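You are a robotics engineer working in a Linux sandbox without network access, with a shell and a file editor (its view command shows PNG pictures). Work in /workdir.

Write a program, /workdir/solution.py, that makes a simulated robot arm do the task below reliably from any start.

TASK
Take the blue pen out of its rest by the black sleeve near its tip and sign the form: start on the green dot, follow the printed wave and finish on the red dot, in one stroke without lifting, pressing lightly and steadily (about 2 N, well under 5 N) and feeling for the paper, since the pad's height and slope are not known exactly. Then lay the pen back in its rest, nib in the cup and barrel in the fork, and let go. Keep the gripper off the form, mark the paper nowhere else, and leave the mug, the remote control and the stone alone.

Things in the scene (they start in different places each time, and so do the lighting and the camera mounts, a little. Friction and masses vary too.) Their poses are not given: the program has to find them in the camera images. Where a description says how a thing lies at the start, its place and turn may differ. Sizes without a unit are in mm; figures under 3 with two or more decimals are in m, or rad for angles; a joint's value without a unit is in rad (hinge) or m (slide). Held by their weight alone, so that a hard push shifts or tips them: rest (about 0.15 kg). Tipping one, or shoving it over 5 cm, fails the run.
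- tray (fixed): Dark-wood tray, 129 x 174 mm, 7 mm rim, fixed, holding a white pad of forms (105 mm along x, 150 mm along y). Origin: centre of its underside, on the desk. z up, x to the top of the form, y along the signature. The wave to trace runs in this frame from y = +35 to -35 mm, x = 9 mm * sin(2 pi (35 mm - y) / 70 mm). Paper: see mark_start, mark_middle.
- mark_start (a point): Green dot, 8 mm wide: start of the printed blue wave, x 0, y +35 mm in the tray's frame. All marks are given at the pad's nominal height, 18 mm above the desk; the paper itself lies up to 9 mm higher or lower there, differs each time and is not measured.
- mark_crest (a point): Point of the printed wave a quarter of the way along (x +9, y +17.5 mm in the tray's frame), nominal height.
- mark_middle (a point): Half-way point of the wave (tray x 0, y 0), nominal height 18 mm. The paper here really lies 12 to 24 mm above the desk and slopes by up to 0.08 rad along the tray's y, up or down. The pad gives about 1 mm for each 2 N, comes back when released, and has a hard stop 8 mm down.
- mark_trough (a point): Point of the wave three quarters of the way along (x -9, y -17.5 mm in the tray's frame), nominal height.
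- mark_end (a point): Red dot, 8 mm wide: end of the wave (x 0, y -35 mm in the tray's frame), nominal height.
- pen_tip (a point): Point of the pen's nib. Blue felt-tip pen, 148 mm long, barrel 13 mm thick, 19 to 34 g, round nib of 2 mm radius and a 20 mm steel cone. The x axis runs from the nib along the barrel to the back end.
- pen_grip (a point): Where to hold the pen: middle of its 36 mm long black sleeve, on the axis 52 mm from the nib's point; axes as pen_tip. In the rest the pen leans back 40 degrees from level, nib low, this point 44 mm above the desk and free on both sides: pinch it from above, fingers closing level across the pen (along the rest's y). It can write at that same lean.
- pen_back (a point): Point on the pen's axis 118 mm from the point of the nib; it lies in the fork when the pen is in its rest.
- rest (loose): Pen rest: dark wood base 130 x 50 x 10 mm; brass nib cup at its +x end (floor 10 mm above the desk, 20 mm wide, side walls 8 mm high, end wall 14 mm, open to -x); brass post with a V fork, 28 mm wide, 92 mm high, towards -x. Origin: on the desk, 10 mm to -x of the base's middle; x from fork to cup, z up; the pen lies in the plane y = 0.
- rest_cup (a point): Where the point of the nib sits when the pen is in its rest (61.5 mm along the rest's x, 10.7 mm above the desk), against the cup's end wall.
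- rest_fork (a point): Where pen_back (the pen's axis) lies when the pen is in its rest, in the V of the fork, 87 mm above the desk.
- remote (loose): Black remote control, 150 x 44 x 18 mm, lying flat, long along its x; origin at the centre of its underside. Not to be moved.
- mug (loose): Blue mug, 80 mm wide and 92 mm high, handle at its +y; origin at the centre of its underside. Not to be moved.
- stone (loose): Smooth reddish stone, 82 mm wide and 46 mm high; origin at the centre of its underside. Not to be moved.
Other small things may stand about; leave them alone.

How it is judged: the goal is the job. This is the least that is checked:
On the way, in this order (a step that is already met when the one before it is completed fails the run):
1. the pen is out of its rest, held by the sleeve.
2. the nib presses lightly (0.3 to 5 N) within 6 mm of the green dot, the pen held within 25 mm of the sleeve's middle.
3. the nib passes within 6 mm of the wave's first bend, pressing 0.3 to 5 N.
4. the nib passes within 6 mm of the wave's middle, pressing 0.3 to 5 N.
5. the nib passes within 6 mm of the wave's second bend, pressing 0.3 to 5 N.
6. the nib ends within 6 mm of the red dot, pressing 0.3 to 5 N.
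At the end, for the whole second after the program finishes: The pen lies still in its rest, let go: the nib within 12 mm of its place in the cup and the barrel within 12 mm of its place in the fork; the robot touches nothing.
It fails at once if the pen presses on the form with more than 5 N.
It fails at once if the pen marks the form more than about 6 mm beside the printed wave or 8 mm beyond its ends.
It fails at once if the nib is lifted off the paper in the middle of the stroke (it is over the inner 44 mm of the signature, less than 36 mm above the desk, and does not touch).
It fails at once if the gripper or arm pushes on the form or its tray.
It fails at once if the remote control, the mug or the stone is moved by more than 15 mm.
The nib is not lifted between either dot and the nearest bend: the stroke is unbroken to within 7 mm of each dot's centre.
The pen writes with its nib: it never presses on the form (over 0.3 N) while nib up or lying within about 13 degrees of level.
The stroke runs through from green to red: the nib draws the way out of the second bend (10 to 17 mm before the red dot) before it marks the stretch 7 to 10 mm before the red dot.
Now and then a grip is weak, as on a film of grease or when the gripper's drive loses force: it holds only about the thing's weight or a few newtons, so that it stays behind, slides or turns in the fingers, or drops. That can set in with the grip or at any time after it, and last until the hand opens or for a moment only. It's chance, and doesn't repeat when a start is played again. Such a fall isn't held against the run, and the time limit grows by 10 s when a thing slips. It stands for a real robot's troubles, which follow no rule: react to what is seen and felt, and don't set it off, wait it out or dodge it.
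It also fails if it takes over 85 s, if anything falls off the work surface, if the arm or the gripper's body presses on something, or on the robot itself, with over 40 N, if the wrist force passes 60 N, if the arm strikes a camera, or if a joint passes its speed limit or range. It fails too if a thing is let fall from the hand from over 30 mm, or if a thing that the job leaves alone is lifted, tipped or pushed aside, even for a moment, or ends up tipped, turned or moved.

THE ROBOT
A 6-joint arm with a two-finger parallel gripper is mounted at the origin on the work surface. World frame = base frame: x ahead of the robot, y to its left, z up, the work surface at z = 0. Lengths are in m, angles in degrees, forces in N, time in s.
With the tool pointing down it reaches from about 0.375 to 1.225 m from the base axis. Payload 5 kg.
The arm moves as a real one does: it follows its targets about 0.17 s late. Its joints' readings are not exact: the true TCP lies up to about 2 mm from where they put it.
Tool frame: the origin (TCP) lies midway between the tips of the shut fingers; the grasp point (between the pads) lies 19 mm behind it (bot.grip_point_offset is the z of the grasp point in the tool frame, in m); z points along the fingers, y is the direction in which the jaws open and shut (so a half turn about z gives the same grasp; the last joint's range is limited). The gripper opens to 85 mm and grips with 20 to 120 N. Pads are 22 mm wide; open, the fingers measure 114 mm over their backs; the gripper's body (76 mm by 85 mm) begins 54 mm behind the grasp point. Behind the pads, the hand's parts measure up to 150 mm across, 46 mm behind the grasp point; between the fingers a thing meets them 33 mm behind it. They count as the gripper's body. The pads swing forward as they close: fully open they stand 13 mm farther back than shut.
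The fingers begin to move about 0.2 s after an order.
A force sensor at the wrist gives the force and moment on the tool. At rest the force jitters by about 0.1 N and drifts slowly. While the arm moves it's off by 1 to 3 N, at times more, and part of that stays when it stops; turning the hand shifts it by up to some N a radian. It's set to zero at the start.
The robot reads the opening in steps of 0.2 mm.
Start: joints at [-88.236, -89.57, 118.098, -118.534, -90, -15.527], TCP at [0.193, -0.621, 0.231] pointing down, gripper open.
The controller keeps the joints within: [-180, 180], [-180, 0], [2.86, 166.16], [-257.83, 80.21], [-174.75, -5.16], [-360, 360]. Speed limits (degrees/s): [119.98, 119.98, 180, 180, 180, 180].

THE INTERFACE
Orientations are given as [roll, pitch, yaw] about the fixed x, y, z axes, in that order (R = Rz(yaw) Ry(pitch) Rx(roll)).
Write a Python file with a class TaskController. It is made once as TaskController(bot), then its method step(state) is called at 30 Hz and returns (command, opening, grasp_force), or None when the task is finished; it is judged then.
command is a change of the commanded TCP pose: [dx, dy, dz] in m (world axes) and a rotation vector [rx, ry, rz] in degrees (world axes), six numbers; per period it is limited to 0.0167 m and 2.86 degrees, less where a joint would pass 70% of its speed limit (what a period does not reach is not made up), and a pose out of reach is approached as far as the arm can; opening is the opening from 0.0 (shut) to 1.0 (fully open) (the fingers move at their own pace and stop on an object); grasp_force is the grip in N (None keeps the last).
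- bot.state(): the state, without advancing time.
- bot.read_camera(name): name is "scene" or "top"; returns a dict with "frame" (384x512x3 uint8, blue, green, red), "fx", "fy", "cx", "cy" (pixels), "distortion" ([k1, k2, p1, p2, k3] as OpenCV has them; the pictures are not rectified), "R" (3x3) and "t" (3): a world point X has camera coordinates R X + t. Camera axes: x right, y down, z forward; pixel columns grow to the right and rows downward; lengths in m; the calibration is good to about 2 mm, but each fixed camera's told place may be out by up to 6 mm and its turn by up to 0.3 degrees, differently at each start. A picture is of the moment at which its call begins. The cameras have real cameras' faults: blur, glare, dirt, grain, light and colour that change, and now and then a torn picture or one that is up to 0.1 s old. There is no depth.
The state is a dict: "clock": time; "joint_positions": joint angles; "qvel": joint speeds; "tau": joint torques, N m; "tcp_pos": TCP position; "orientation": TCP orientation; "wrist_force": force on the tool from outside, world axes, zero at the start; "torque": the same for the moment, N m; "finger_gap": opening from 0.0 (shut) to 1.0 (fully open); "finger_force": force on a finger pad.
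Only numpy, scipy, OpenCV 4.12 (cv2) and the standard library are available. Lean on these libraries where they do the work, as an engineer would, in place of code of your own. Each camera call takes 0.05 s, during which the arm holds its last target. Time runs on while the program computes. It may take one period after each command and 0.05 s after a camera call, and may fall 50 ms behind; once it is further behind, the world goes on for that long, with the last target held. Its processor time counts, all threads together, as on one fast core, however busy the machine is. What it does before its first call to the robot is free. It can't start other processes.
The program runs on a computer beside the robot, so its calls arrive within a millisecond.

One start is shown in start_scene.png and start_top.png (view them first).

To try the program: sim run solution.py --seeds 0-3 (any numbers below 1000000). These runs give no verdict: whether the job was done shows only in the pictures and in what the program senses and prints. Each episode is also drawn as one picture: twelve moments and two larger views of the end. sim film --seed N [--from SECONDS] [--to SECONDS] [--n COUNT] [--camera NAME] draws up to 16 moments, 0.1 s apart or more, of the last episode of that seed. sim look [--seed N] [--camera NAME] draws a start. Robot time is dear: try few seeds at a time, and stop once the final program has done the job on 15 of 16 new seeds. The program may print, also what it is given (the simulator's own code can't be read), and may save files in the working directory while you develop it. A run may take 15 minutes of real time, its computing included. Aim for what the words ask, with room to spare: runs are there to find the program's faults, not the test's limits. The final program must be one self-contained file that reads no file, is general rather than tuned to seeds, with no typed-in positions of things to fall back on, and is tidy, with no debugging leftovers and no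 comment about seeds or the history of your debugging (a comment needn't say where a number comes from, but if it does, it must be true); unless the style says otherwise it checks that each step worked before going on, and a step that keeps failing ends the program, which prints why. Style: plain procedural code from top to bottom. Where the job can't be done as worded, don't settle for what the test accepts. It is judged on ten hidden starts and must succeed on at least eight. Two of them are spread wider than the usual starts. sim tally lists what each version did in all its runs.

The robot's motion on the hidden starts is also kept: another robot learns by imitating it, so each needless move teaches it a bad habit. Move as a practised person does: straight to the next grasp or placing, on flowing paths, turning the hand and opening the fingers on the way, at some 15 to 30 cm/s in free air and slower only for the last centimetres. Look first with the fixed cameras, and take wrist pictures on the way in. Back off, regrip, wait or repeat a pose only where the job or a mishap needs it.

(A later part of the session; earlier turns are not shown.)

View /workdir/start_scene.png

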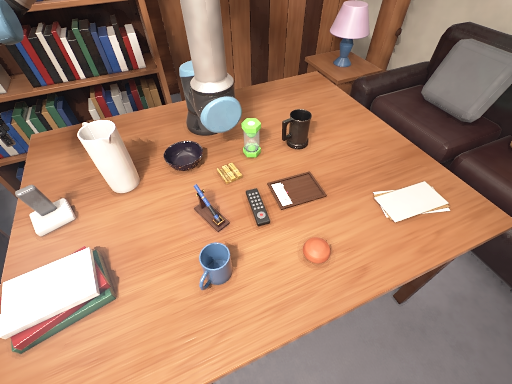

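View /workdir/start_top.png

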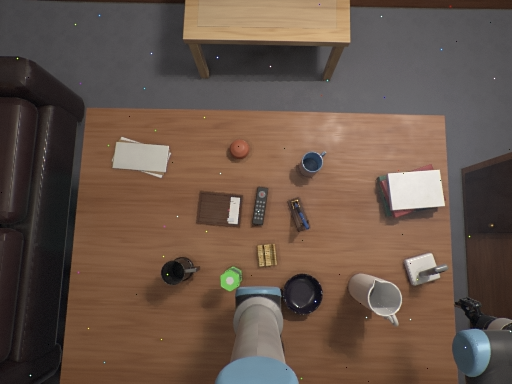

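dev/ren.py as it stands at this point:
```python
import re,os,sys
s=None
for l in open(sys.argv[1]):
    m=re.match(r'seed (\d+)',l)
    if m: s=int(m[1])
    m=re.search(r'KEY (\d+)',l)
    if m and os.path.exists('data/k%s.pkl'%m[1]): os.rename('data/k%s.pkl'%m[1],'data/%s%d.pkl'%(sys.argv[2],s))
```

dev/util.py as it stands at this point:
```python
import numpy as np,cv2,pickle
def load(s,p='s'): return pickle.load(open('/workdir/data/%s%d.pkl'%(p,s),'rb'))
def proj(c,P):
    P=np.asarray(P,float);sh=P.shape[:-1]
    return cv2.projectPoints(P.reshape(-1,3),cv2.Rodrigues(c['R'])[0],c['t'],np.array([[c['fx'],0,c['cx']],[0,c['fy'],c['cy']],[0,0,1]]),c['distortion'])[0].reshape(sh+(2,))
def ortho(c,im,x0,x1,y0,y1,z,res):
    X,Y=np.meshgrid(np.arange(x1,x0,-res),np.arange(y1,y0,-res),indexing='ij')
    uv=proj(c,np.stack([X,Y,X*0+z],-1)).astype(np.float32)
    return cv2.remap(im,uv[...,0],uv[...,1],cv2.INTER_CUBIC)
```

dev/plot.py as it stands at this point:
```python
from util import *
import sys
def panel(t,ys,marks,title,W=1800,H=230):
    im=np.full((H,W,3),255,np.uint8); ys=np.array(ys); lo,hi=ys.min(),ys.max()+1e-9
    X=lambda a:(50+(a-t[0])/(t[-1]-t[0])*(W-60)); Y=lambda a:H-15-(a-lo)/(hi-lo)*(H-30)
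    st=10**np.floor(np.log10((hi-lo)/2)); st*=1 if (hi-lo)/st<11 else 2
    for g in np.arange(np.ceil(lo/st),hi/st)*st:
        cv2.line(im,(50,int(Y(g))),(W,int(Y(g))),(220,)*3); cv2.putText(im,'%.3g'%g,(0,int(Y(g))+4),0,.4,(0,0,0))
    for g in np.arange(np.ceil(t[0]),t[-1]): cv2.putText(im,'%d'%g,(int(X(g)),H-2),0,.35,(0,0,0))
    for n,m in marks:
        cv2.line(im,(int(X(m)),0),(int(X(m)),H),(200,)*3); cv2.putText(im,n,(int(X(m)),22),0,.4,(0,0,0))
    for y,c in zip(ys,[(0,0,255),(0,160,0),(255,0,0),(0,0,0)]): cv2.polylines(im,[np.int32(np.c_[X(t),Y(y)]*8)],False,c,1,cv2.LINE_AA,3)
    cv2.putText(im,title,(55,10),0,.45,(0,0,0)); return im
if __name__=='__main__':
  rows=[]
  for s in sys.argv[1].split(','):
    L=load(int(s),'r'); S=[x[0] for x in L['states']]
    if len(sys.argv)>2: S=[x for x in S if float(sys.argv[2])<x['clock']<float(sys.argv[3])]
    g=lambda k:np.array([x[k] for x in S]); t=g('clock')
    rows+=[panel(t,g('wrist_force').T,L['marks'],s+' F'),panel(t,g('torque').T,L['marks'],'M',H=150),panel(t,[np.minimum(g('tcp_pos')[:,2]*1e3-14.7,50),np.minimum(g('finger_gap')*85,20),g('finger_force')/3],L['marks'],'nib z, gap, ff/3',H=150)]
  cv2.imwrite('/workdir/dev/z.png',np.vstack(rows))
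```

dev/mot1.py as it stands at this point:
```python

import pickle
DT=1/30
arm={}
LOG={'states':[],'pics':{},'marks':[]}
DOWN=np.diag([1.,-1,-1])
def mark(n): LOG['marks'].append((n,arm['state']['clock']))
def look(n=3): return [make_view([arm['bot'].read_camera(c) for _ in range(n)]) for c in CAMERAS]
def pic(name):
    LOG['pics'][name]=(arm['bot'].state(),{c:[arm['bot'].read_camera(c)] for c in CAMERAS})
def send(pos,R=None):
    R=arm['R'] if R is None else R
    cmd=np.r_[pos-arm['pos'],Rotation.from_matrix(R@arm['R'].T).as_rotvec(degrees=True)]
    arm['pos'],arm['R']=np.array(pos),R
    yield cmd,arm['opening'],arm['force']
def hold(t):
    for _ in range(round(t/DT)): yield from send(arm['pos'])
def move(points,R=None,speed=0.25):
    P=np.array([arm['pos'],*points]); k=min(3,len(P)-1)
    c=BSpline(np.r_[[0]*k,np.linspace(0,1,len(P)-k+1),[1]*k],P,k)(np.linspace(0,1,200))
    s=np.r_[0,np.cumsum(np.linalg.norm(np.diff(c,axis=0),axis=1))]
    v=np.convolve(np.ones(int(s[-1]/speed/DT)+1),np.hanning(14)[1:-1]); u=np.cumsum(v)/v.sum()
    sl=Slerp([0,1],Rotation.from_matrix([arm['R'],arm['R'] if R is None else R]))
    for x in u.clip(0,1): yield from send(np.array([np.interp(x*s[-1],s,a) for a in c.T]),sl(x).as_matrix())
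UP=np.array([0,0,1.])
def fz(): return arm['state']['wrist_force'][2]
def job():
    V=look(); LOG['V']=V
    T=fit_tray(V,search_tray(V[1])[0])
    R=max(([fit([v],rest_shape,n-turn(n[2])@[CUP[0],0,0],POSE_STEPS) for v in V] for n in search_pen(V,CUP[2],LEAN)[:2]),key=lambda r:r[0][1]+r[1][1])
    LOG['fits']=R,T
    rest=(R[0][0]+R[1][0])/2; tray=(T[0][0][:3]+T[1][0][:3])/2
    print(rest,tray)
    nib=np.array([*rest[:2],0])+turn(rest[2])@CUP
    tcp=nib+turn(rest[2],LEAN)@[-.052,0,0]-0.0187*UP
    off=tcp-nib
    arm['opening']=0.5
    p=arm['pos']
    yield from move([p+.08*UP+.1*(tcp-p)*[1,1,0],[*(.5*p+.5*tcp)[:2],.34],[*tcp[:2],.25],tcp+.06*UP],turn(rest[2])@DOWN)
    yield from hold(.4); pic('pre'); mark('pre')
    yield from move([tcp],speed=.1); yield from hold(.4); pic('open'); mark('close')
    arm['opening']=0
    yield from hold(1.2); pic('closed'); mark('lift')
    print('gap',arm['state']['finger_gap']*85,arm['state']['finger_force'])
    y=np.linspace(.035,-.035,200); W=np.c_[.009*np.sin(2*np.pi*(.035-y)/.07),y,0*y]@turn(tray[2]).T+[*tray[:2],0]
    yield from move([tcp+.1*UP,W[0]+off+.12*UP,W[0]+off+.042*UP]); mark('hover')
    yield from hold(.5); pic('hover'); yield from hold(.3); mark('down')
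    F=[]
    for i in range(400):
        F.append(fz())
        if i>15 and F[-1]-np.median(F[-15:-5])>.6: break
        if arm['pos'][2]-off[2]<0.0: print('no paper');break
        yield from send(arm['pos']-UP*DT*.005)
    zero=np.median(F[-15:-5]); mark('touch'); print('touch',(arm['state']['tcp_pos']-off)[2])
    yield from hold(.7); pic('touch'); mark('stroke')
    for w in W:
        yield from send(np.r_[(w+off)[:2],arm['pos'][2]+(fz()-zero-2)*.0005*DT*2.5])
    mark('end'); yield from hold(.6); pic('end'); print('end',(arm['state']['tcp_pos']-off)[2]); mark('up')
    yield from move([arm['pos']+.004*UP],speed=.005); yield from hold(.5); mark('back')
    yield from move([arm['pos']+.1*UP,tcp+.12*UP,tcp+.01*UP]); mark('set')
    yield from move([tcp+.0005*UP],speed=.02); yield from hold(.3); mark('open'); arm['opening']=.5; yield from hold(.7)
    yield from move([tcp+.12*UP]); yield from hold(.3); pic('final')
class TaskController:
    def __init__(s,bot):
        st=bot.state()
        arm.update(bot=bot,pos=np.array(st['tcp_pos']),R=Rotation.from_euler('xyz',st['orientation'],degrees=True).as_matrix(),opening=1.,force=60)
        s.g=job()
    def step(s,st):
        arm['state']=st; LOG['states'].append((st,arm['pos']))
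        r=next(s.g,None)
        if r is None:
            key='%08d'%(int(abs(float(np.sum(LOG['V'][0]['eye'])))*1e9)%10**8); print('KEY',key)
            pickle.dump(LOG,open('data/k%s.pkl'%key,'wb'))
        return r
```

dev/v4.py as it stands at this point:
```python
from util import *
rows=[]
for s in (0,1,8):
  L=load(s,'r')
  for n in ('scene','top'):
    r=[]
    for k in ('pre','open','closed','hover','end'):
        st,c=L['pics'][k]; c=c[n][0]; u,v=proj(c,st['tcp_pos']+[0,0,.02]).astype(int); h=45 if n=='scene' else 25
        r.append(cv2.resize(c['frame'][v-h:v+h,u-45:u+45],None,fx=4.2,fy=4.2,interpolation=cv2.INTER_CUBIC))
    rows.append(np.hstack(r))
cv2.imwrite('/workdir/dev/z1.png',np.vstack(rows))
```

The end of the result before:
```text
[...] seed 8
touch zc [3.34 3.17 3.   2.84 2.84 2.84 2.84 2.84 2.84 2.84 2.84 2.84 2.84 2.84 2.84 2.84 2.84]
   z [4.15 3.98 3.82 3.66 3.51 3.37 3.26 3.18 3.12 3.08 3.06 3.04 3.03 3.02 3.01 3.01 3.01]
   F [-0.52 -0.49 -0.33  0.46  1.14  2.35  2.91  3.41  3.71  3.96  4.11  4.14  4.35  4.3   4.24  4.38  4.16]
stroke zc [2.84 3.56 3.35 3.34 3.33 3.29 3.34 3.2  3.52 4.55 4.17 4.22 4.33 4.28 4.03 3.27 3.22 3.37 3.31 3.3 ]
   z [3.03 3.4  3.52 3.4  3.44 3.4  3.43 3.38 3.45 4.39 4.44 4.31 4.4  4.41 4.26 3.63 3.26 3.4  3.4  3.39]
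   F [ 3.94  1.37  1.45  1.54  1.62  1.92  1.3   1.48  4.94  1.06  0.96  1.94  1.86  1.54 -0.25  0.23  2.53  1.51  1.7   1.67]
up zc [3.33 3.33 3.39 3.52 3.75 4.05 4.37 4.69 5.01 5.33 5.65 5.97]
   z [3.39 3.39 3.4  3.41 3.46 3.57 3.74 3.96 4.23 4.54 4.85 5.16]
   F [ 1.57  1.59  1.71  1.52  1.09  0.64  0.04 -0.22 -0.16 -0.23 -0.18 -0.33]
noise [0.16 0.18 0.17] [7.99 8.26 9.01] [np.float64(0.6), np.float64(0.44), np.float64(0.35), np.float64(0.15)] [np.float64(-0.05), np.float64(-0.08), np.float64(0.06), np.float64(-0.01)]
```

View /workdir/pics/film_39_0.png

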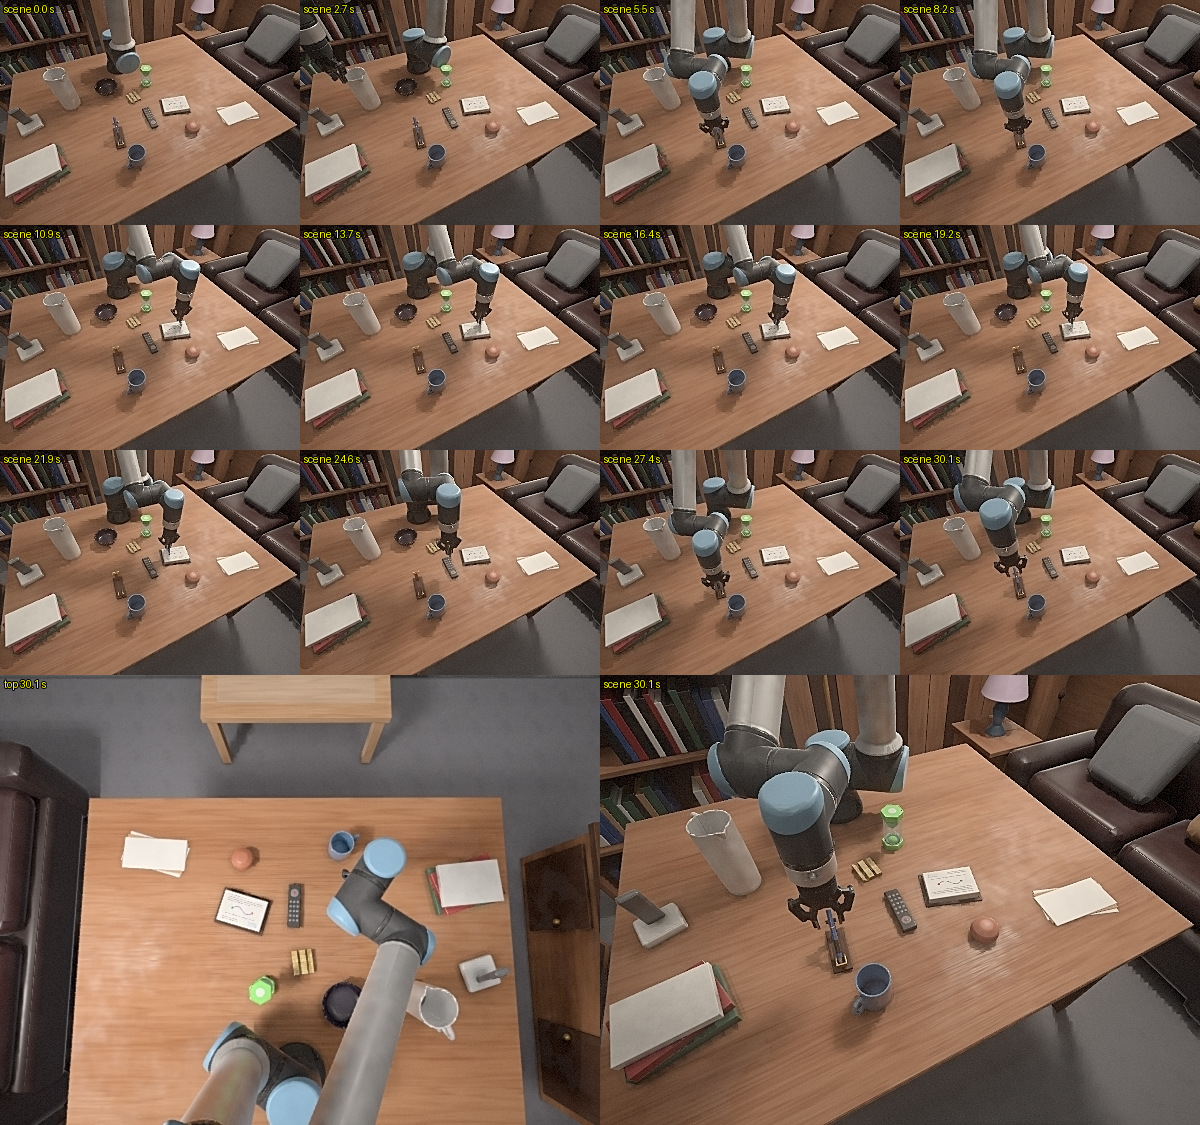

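```bash
cd /workdir; python3 - <<'E'
s=open('dev/mot1.py').read()
s=s.replace('''    yield from move([tcp+.1*UP,W[0]+off+.12*UP,W[0]+off+.042*UP]); mark('hover')
    yield from hold(.5); pic('hover'); yield from hold(.3); mark('down')''','''    e=V[0]['eye']-W[0]; wy=np.arctan2(e[1],e[0])+np.radians(65); off=turn(wy-rest[2])@off
    yield from move([tcp+.1*UP,W[0]+off+.13*UP,W[0]+off+.065*UP],turn(wy)@DOWN); mark('hover')
    yield from hold(.4); pic('hover'); yield from move([W[0]+off+(.036 if T[0][0][4]*T[0][0][3]<.0019 else .012)*UP],speed=.1);yield from hold(.2); mark('down')''')
s=s.replace("sl(x).as_matrix()","sl(np.clip((x-.12)/.8,0,1)).as_matrix()")
s=s.replace(">.6: break",">.9: break").replace("UP*DT*.005)","UP*DT*.004)")
s=s.replace('''    yield from hold(.7); pic('touch'); mark('stroke')
    for w in W:
        yield from send(np.r_[(w+off)[:2],arm['pos'][2]+(fz()-zero-2)*.0005*DT*2.5])''','''    z=arm['state']['tcp_pos'][2]; mark('stroke')
    for w in [W[0]]*15+list(W):
        e=fz()-zero-2; z+=e*.0011*DT
        yield from send(np.r_[(w+off)[:2],z+e*.00007])''')
s=s.replace("tcp+.12*UP,tcp+.01*UP]); mark('set')","tcp+.12*UP,tcp+.05*UP],turn(rest[2])@DOWN); yield from hold(.3); pic('ret'); yield from move([tcp+.008*UP],speed=.1); mark('set')")
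s=s.replace("[arm['bot'].read_camera(c)] for c","[arm['bot'].read_camera(c) for _ in range(3)] for c")
open('dev/mot2.py','w').write(s)
E
cat dev/vis.py dev/mot2.py > dev/exp2.py; sim run dev/exp2.py --seeds 30,6,34,32 | tee dev/run.log; python3 dev/ren.py dev/run.log r
cat > dev/a2.py <<'E'
from util import *
import sys
np.set_printoptions(precision=2,suppress=True,linewidth=200)
rows=[]
for s in (30,6,34,32):
    L=load(s,'r'); m=dict(L['marks']); S=L['states']
    t=np.array([x[0]['clock'] for x in S]); z=np.array([x[0]['tcp_pos'][2] for x in S])*1e3-14.72
    F=np.array([x[0]['wrist_force'] for x in S])
    print('seed',s)
    for k,a,b,st in (('touch',-3,14,1),('stroke',15,215,10),('up',0,24,2)):
        i=np.searchsorted(t,m[k]); sl=slice(i+a,i+b,st)
        print(k,'z',z[sl]);print('   F',F[sl,2])
    r=[]
    for k in ('pre','hover','end','ret','final'):
        st,c=L['pics'][k]; c=c['scene'][0]; u,v=proj(c,st['tcp_pos']+[0,0,.02] if k not in('pre','final') else [*L['fits'][1][0][0][:2],0]).astype(int)
        r.append(cv2.resize(c['frame'][v-45:v+45,u-45:u+45],None,fx=4.2,fy=4.2,interpolation=cv2.INTER_CUBIC))
    rows.append(np.hstack(r))
cv2.imwrite('/workdir/dev/z1.png',np.vstack(rows))
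E
python3 dev/a2.py
```

View /workdir/dev/z1.png

```text
seed 30: ran (32.41 s, 0.57 s of it while the program computed)
  peaks (forces smoothed over 0.04 s; joint_speed as a share of its limit): {'wrist_N': 39.95, 'joint_speed': 0.26}
  printed:
    [ 0.46496635 -0.19899578 -0.40522541] [0.50546952 0.19508294 0.0544356 ]
    gap 11.233138173302109 58.39093208312988
    touch 0.0010596525752224282
    end 0.0007073436523812055
    KEY 11317651
seed 6: ran (34.51 s, 0.54 s of it while the program computed)
  peaks (forces smoothed over 0.04 s; joint_speed as a share of its limit): {'wrist_N': 3.06, 'joint_speed': 0.24}
  printed:
    [ 0.51704264 -0.21419002  0.11631439] [ 0.52695895  0.18815754 -0.07375123]
    gap 11.062939110070257 58.33645820617676
    touch 0.0160194188532694
    end 0.01901481784213839
    KEY 37865673
seed 34: ran (34.45 s, 0.65 s of it while the program computed)
  peaks (forces smoothed over 0.04 s; joint_speed as a share of its limit): {'wrist_N': 3.31, 'joint_speed': 0.25}
  printed:
    [ 0.53620918 -0.1872673   0.16055886] [0.46277222 0.23184491 0.09292503]
    gap 11.233138173302109 58.16007077693939
    touch 0.018004633046820144
    end 0.021818466476871405
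    KEY 59820753
seed 32: ran (33.52 s, 0.68 s of it while the program computed)
  peaks (forces smoothed over 0.04 s; joint_speed as a share of its limit): {'wrist_N': 2.63, 'joint_speed': 0.34}
  printed:
    [0.52045055 0.09964159 0.24679121] [ 0.56979548 -0.15350575 -0.10503877]
    gap 11.233138173302109 57.98115670681
    touch 0.02161403705361878
    end 0.024036577380216834
    KEY 58846859
seed 6 drawn, picture: /workdir/pics/film_43_6.png
seed 30 drawn, picture: /workdir/pics/film_43_30.png
seed 32 drawn, picture: /workdir/pics/film_43_32.png
seed 34 drawn, picture: /workdir/pics/film_43_34.png
4 run
seed 30
touch z [1.45 1.31 1.19 1.06 0.95 0.85 0.83 0.87 0.92 0.96 1.   1.01 1.01 1.01 0.99 0.97 0.94]
   F [0.12 0.37 0.57 0.99 1.63 1.84 1.89 1.71 1.4  1.11 1.05 0.91 0.98 0.97 1.14 1.23 1.21]
stroke z [0.9  0.8  0.79 0.73 0.74 0.72 0.7  0.68 0.7  0.66 0.59 0.66 0.61 0.61 0.61 0.65 0.68 0.69 0.69 0.73]
   F [1.53 1.48 1.77 1.84 1.35 1.72 1.69 1.79 1.44 1.42 1.98 1.5  1.76 2.11 1.7  2.09 1.93 1.58 2.3  1.73]
up z [0.71 0.71 0.72 0.73 0.79 0.9  1.09 1.31 1.58 1.89 2.22 2.54]
   F [ 2.1   2.07  2.07  2.    1.67  1.01  0.23 -0.1  -0.31 -0.26 -0.39 -0.32]
seed 6
touch z [16.41 16.28 16.15 16.02 15.9  15.79 15.76 15.79 15.83 15.85 15.87 15.87 15.87 15.85 15.84 15.82 15.79]
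   F [0.67 0.73 0.82 1.13 1.35 1.23 1.25 1.26 1.23 1.17 1.32 1.22 1.2  1.08 1.31 1.37 1.33]
stroke z [15.75 15.54 15.41 15.48 15.67 15.85 16.04 16.27 16.49 16.73 16.94 17.14 17.26 17.49 17.74 17.9  18.07 18.18 18.44 18.7 ]
   F [1.3  1.15 1.97 2.42 2.45 2.58 2.44 2.59 2.74 2.24 2.22 2.51 2.64 2.58 2.31 2.63 1.99 2.91 2.74 2.98]
up z [19.02 19.02 19.02 19.04 19.1  19.21 19.41 19.66 19.95 20.25 20.57 20.89]
   F [2.57 2.54 2.58 2.67 2.53 2.41 2.36 1.97 1.51 1.04 0.6  0.07]
seed 34
touch z [18.4  18.27 18.14 18.01 17.88 17.77 17.74 17.76 17.78 17.8  17.81 17.81 17.8  17.78 17.76 17.73 17.7 ]
   F [0.21 0.39 0.29 0.6  0.66 0.65 0.67 0.86 0.71 0.68 0.74 0.68 0.65 0.76 0.78 0.83 0.75]
stroke z [17.65 17.43 17.36 17.37 17.56 17.81 18.05 18.24 18.41 18.63 18.91 19.18 19.47 19.72 19.94 20.16 20.38 20.72 21.02 21.31]
   F [0.91 1.36 1.5  1.88 2.04 2.08 1.87 1.67 2.12 2.14 2.33 2.27 2.23 2.09 2.36 2.22 2.62 2.46 2.34 2.6 ]
up z [21.82 21.82 21.82 21.85 21.92 22.04 22.23 22.48 22.77 23.08 23.4  23.72]
   F [ 2.09  2.08  2.04  1.99  1.99  1.93  1.72  1.22  0.76  0.44  0.06 -0.2 ]
seed 32
touch z [22.   21.87 21.75 21.62 21.49 21.39 21.36 21.38 21.41 21.43 21.44 21.44 21.43 21.42 21.4  21.38 21.36]
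   F [0.21 0.41 0.5  0.7  0.99 0.69 0.9  0.9  0.89 0.97 0.87 0.9  0.85 0.93 1.05 0.96 0.91]
stroke z [21.31 21.1  20.98 20.95 21.03 21.11 21.25 21.43 21.64 21.81 22.01 22.22 22.45 22.7  22.84 23.   23.14 23.32 23.51 23.71]
   F [1.09 1.29 1.6  1.96 1.96 2.01 2.1  2.38 1.82 2.34 2.33 2.18 2.4  2.13 2.24 2.07 2.06 2.19 2.61 2.32]
up z [24.04 24.04 24.04 24.06 24.11 24.23 24.42 24.68 24.97 25.29 25.6  25.91]
   F [2.3  2.13 2.2  2.2  1.95 1.72 1.56 1.26 0.86 0.78 0.38 0.25]
```

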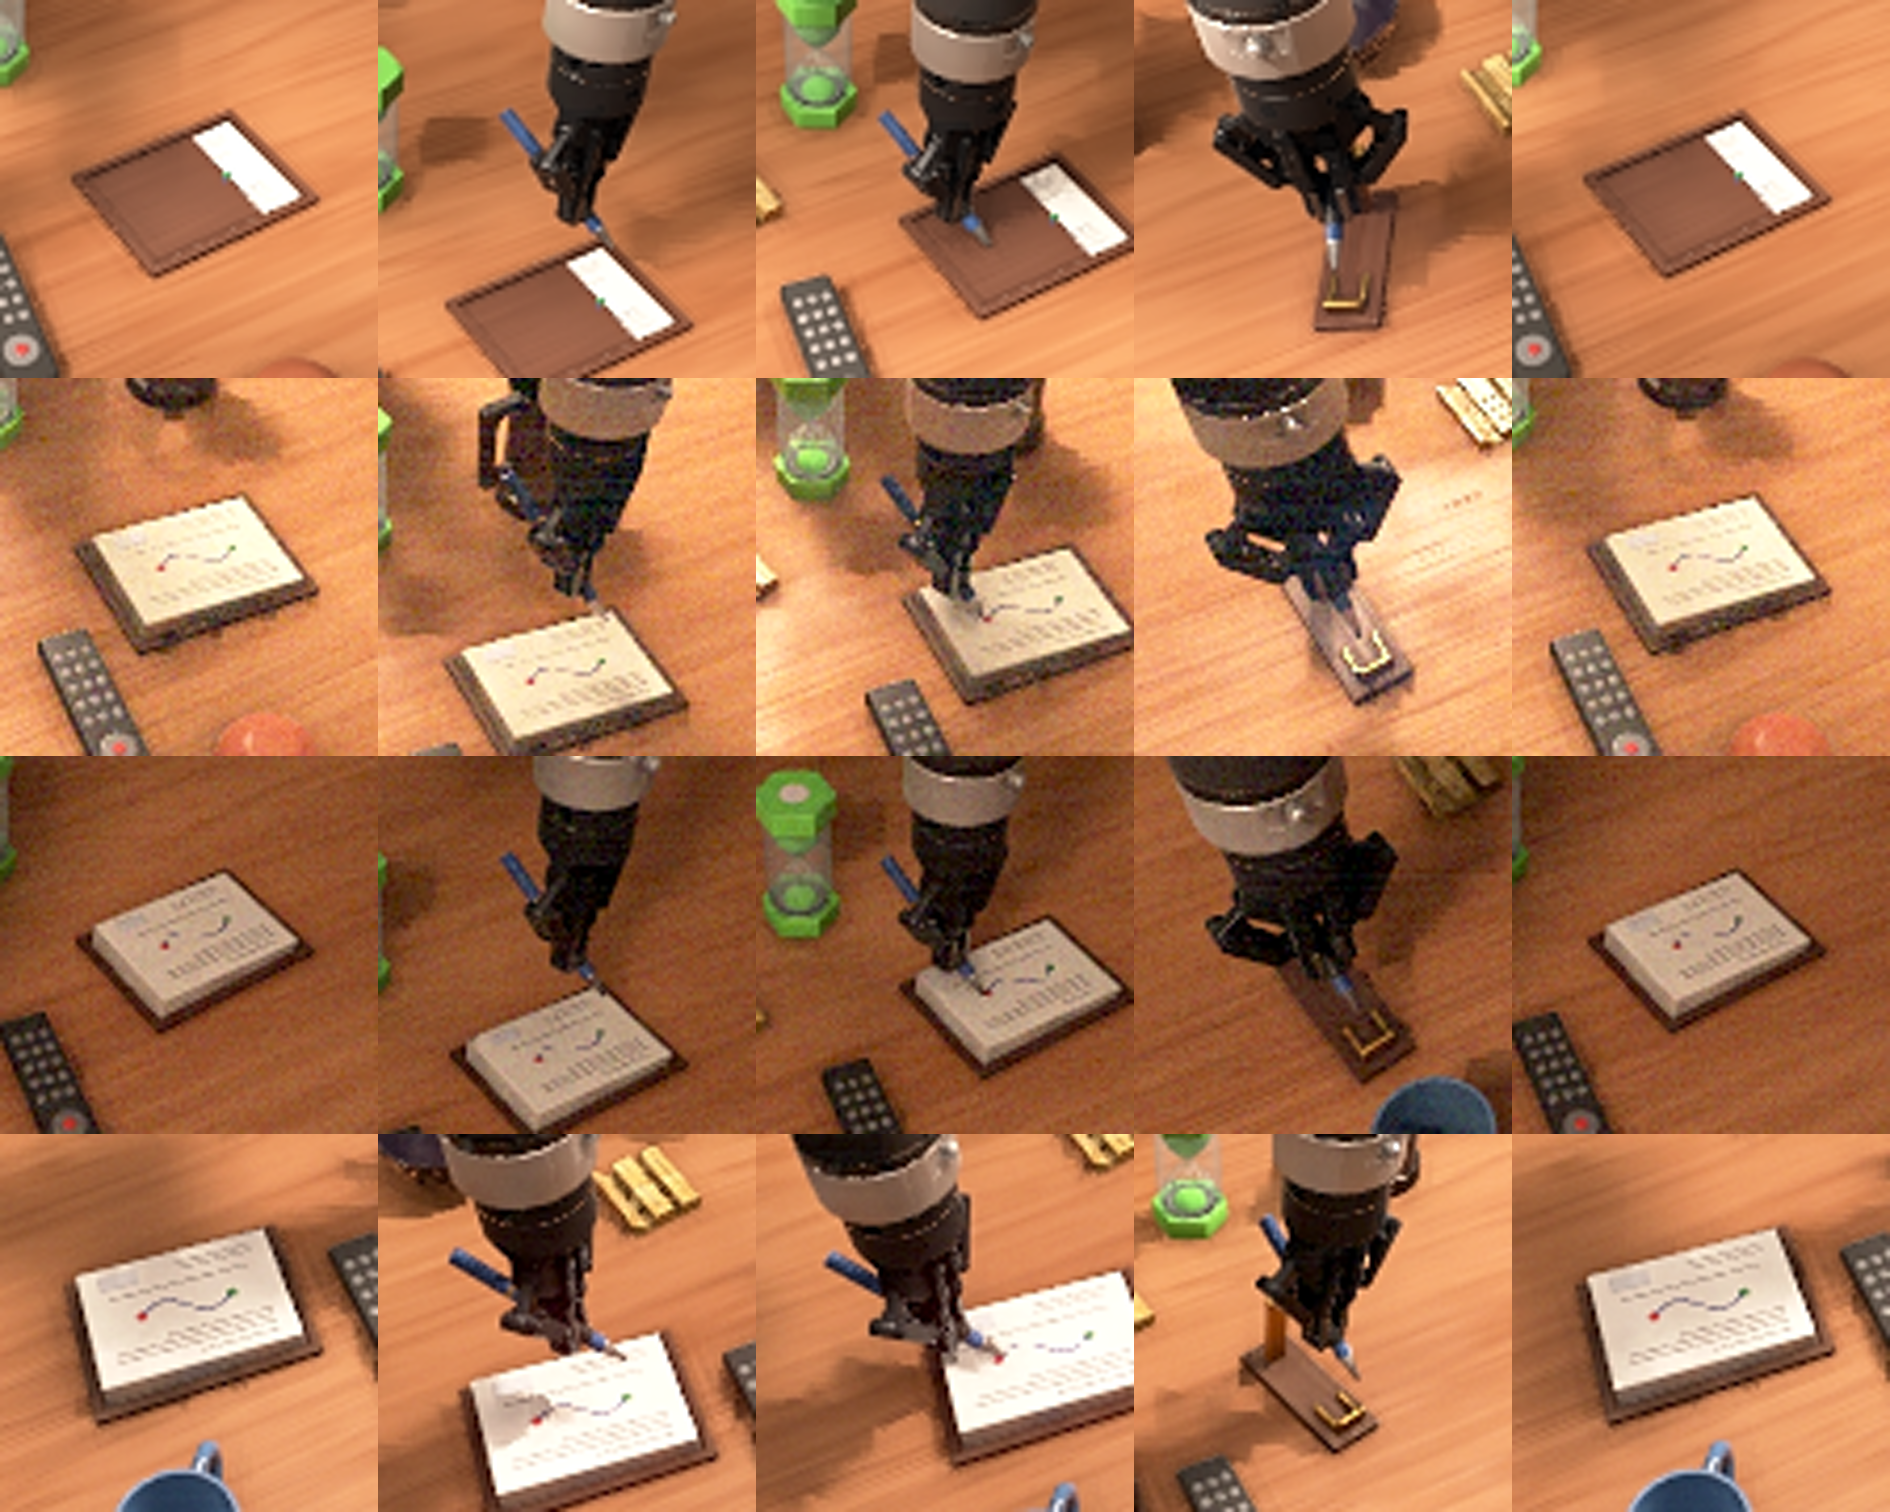

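```bash
cd /workdir; python3 dev/plot.py 30,6; cat > dev/a3.py <<'E'
from util import *
np.set_printoptions(precision=2,suppress=True,linewidth=200)
L=load(30,'r');print(L['marks'])
for s,c in L['states']:
    if np.linalg.norm(s['wrist_force'])>6: print(round(s['clock'],2),s['tcp_pos']*1e3,s['wrist_force'],s['torque'])
r=[]
for k in ('pre','open','closed','ret','final'):
    st,c=L['pics'][k]; c=c['scene'][0]; u,v=proj(c,[*L['fits'][0][0][0][:2],.04]).astype(int)
    r.append(cv2.resize(c['frame'][v-45:v+45,u-30:u+30],None,fx=6,fy=6,interpolation=cv2.INTER_CUBIC))
cv2.imwrite('/workdir/dev/z1.png',np.hstack(r))
E
python3 dev/a3.py | head -50
```

View /workdir/dev/z.png

View /workdir/dev/z1.png

```text
[('pre', 4.3083), ('close', 6.0083), ('lift', 7.5083), ('hover', 10.0417), ('down', 11.8417), ('touch', 14.7417), ('stroke', 14.7417), ('end', 21.9083), ('up', 22.5083), ('back', 24.475), ('set', 27.875), ('open', 28.9417)]
27.91 [ 484.96 -207.6    36.22] [-0.8   1.98 18.32] [ 0.66  0.11 -0.05]
27.94 [ 485.44 -207.95   35.81] [ 2.83  1.72 18.75] [ 0.52 -0.82 -0.07]
27.98 [ 485.82 -208.23   35.54] [ 3.36  0.42 18.23] [ 0.15 -1.01 -0.07]
28.01 [ 486.04 -208.43   35.33] [ 3.95  0.29 20.08] [ 0.11 -1.13 -0.08]
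28.04 [ 486.21 -208.58   35.19] [ 4.17  0.1  21.18] [ 0.07 -1.24 -0.07]
28.07 [ 486.35 -208.69   35.08] [ 4.74  0.05 22.27] [ 0.   -1.35 -0.07]
28.11 [ 486.44 -208.78   34.96] [ 4.59 -0.18 22.65] [-0.05 -1.36 -0.07]
28.14 [ 486.55 -208.87   34.83] [ 5.71  0.36 24.21] [-0.   -1.6  -0.08]
28.18 [ 486.65 -208.96   34.67] [ 4.73 -2.3  17.63] [-0.53 -1.29 -0.02]
28.21 [ 486.4  -208.81   34.16] [ 2.09 -1.33 11.16] [-0.38 -0.79  0.02]
28.24 [ 486.06 -208.55   33.5 ] [ 2.01 -1.2  11.47] [-0.36 -0.77 -0.  ]
28.27 [ 485.94 -208.45   32.96] [ 3.   -1.2  14.29] [-0.43 -1.02  0.02]
28.31 [ 486.06 -208.54   32.57] [ 3.97 -1.26 18.08] [-0.44 -1.33 -0.02]
28.34 [ 486.25 -208.69   32.2 ] [ 3.75 -1.56 19.67] [-0.52 -1.43  0.01]
28.38 [ 486.41 -208.83   31.8 ] [ 4.4  -1.72 22.01] [-0.57 -1.56  0.01]
28.41 [ 486.58 -208.98   31.38] [ 5.21 -1.47 24.54] [-0.62 -1.7   0.01]
28.44 [ 486.76 -209.14   30.97] [ 5.81 -1.86 27.08] [-0.68 -1.89 -0.01]
28.48 [ 486.95 -209.3    30.59] [ 6.32 -2.26 29.44] [-0.72 -2.04  0.01]
28.51 [ 487.13 -209.45   30.23] [ 6.64 -2.53 31.49] [-0.77 -2.19 -0.  ]
28.54 [ 487.32 -209.6    29.91] [ 7.37 -2.76 32.88] [-0.8  -2.32 -0.01]
28.57 [ 487.48 -209.74   29.63] [ 7.96 -2.39 35.79] [-0.77 -2.46 -0.03]
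28.61 [ 487.65 -209.87   29.43] [ 8.19 -2.67 35.91] [-0.85 -2.53 -0.04]
28.64 [ 487.73 -209.96   29.24] [ 7.97 -2.91 36.88] [-0.91 -2.54 -0.03]
28.68 [ 487.81 -210.03   29.1 ] [ 8.12 -3.1  37.46] [-0.92 -2.59 -0.02]
28.71 [ 487.87 -210.08   29.  ] [ 8.29 -3.12 38.15] [-0.89 -2.65 -0.02]
28.74 [ 487.92 -210.12   28.92] [ 8.27 -3.17 38.29] [-0.94 -2.63 -0.03]
28.77 [ 487.95 -210.15   28.88] [ 8.43 -3.02 38.86] [-0.89 -2.66 -0.03]
28.81 [ 487.98 -210.17   28.85] [ 8.44 -3.18 38.4 ] [-0.91 -2.64 -0.03]
28.84 [ 487.99 -210.18   28.82] [ 8.37 -3.38 38.59] [-0.94 -2.66 -0.03]
28.88 [ 488.   -210.19   28.81] [ 8.52 -3.15 38.7 ] [-0.94 -2.68 -0.02]
28.91 [ 488.   -210.19   28.8 ] [ 8.89 -3.39 38.34] [-0.99 -2.76 -0.05]
28.94 [ 488.01 -210.2    28.79] [ 8.63 -3.25 38.79] [-0.95 -2.72 -0.03]
28.98 [ 488.02 -210.2    28.79] [ 8.95 -3.36 38.43] [-0.97 -2.76 -0.03]
29.01 [ 488.03 -210.21   28.79] [ 8.9  -3.2  38.36] [-0.96 -2.75 -0.03]
29.04 [ 488.03 -210.21   28.78] [ 8.67 -3.2  38.55] [-0.95 -2.74 -0.04]
29.07 [ 488.03 -210.21   28.78] [ 8.59 -3.24 38.68] [-0.95 -2.74 -0.04]
29.11 [ 488.03 -210.21   28.78] [ 8.64 -3.33 38.56] [-0.93 -2.73 -0.04]
29.14 [ 488.03 -210.21   28.78] [ 8.71 -3.32 38.64] [-0.94 -2.73 -0.03]
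```

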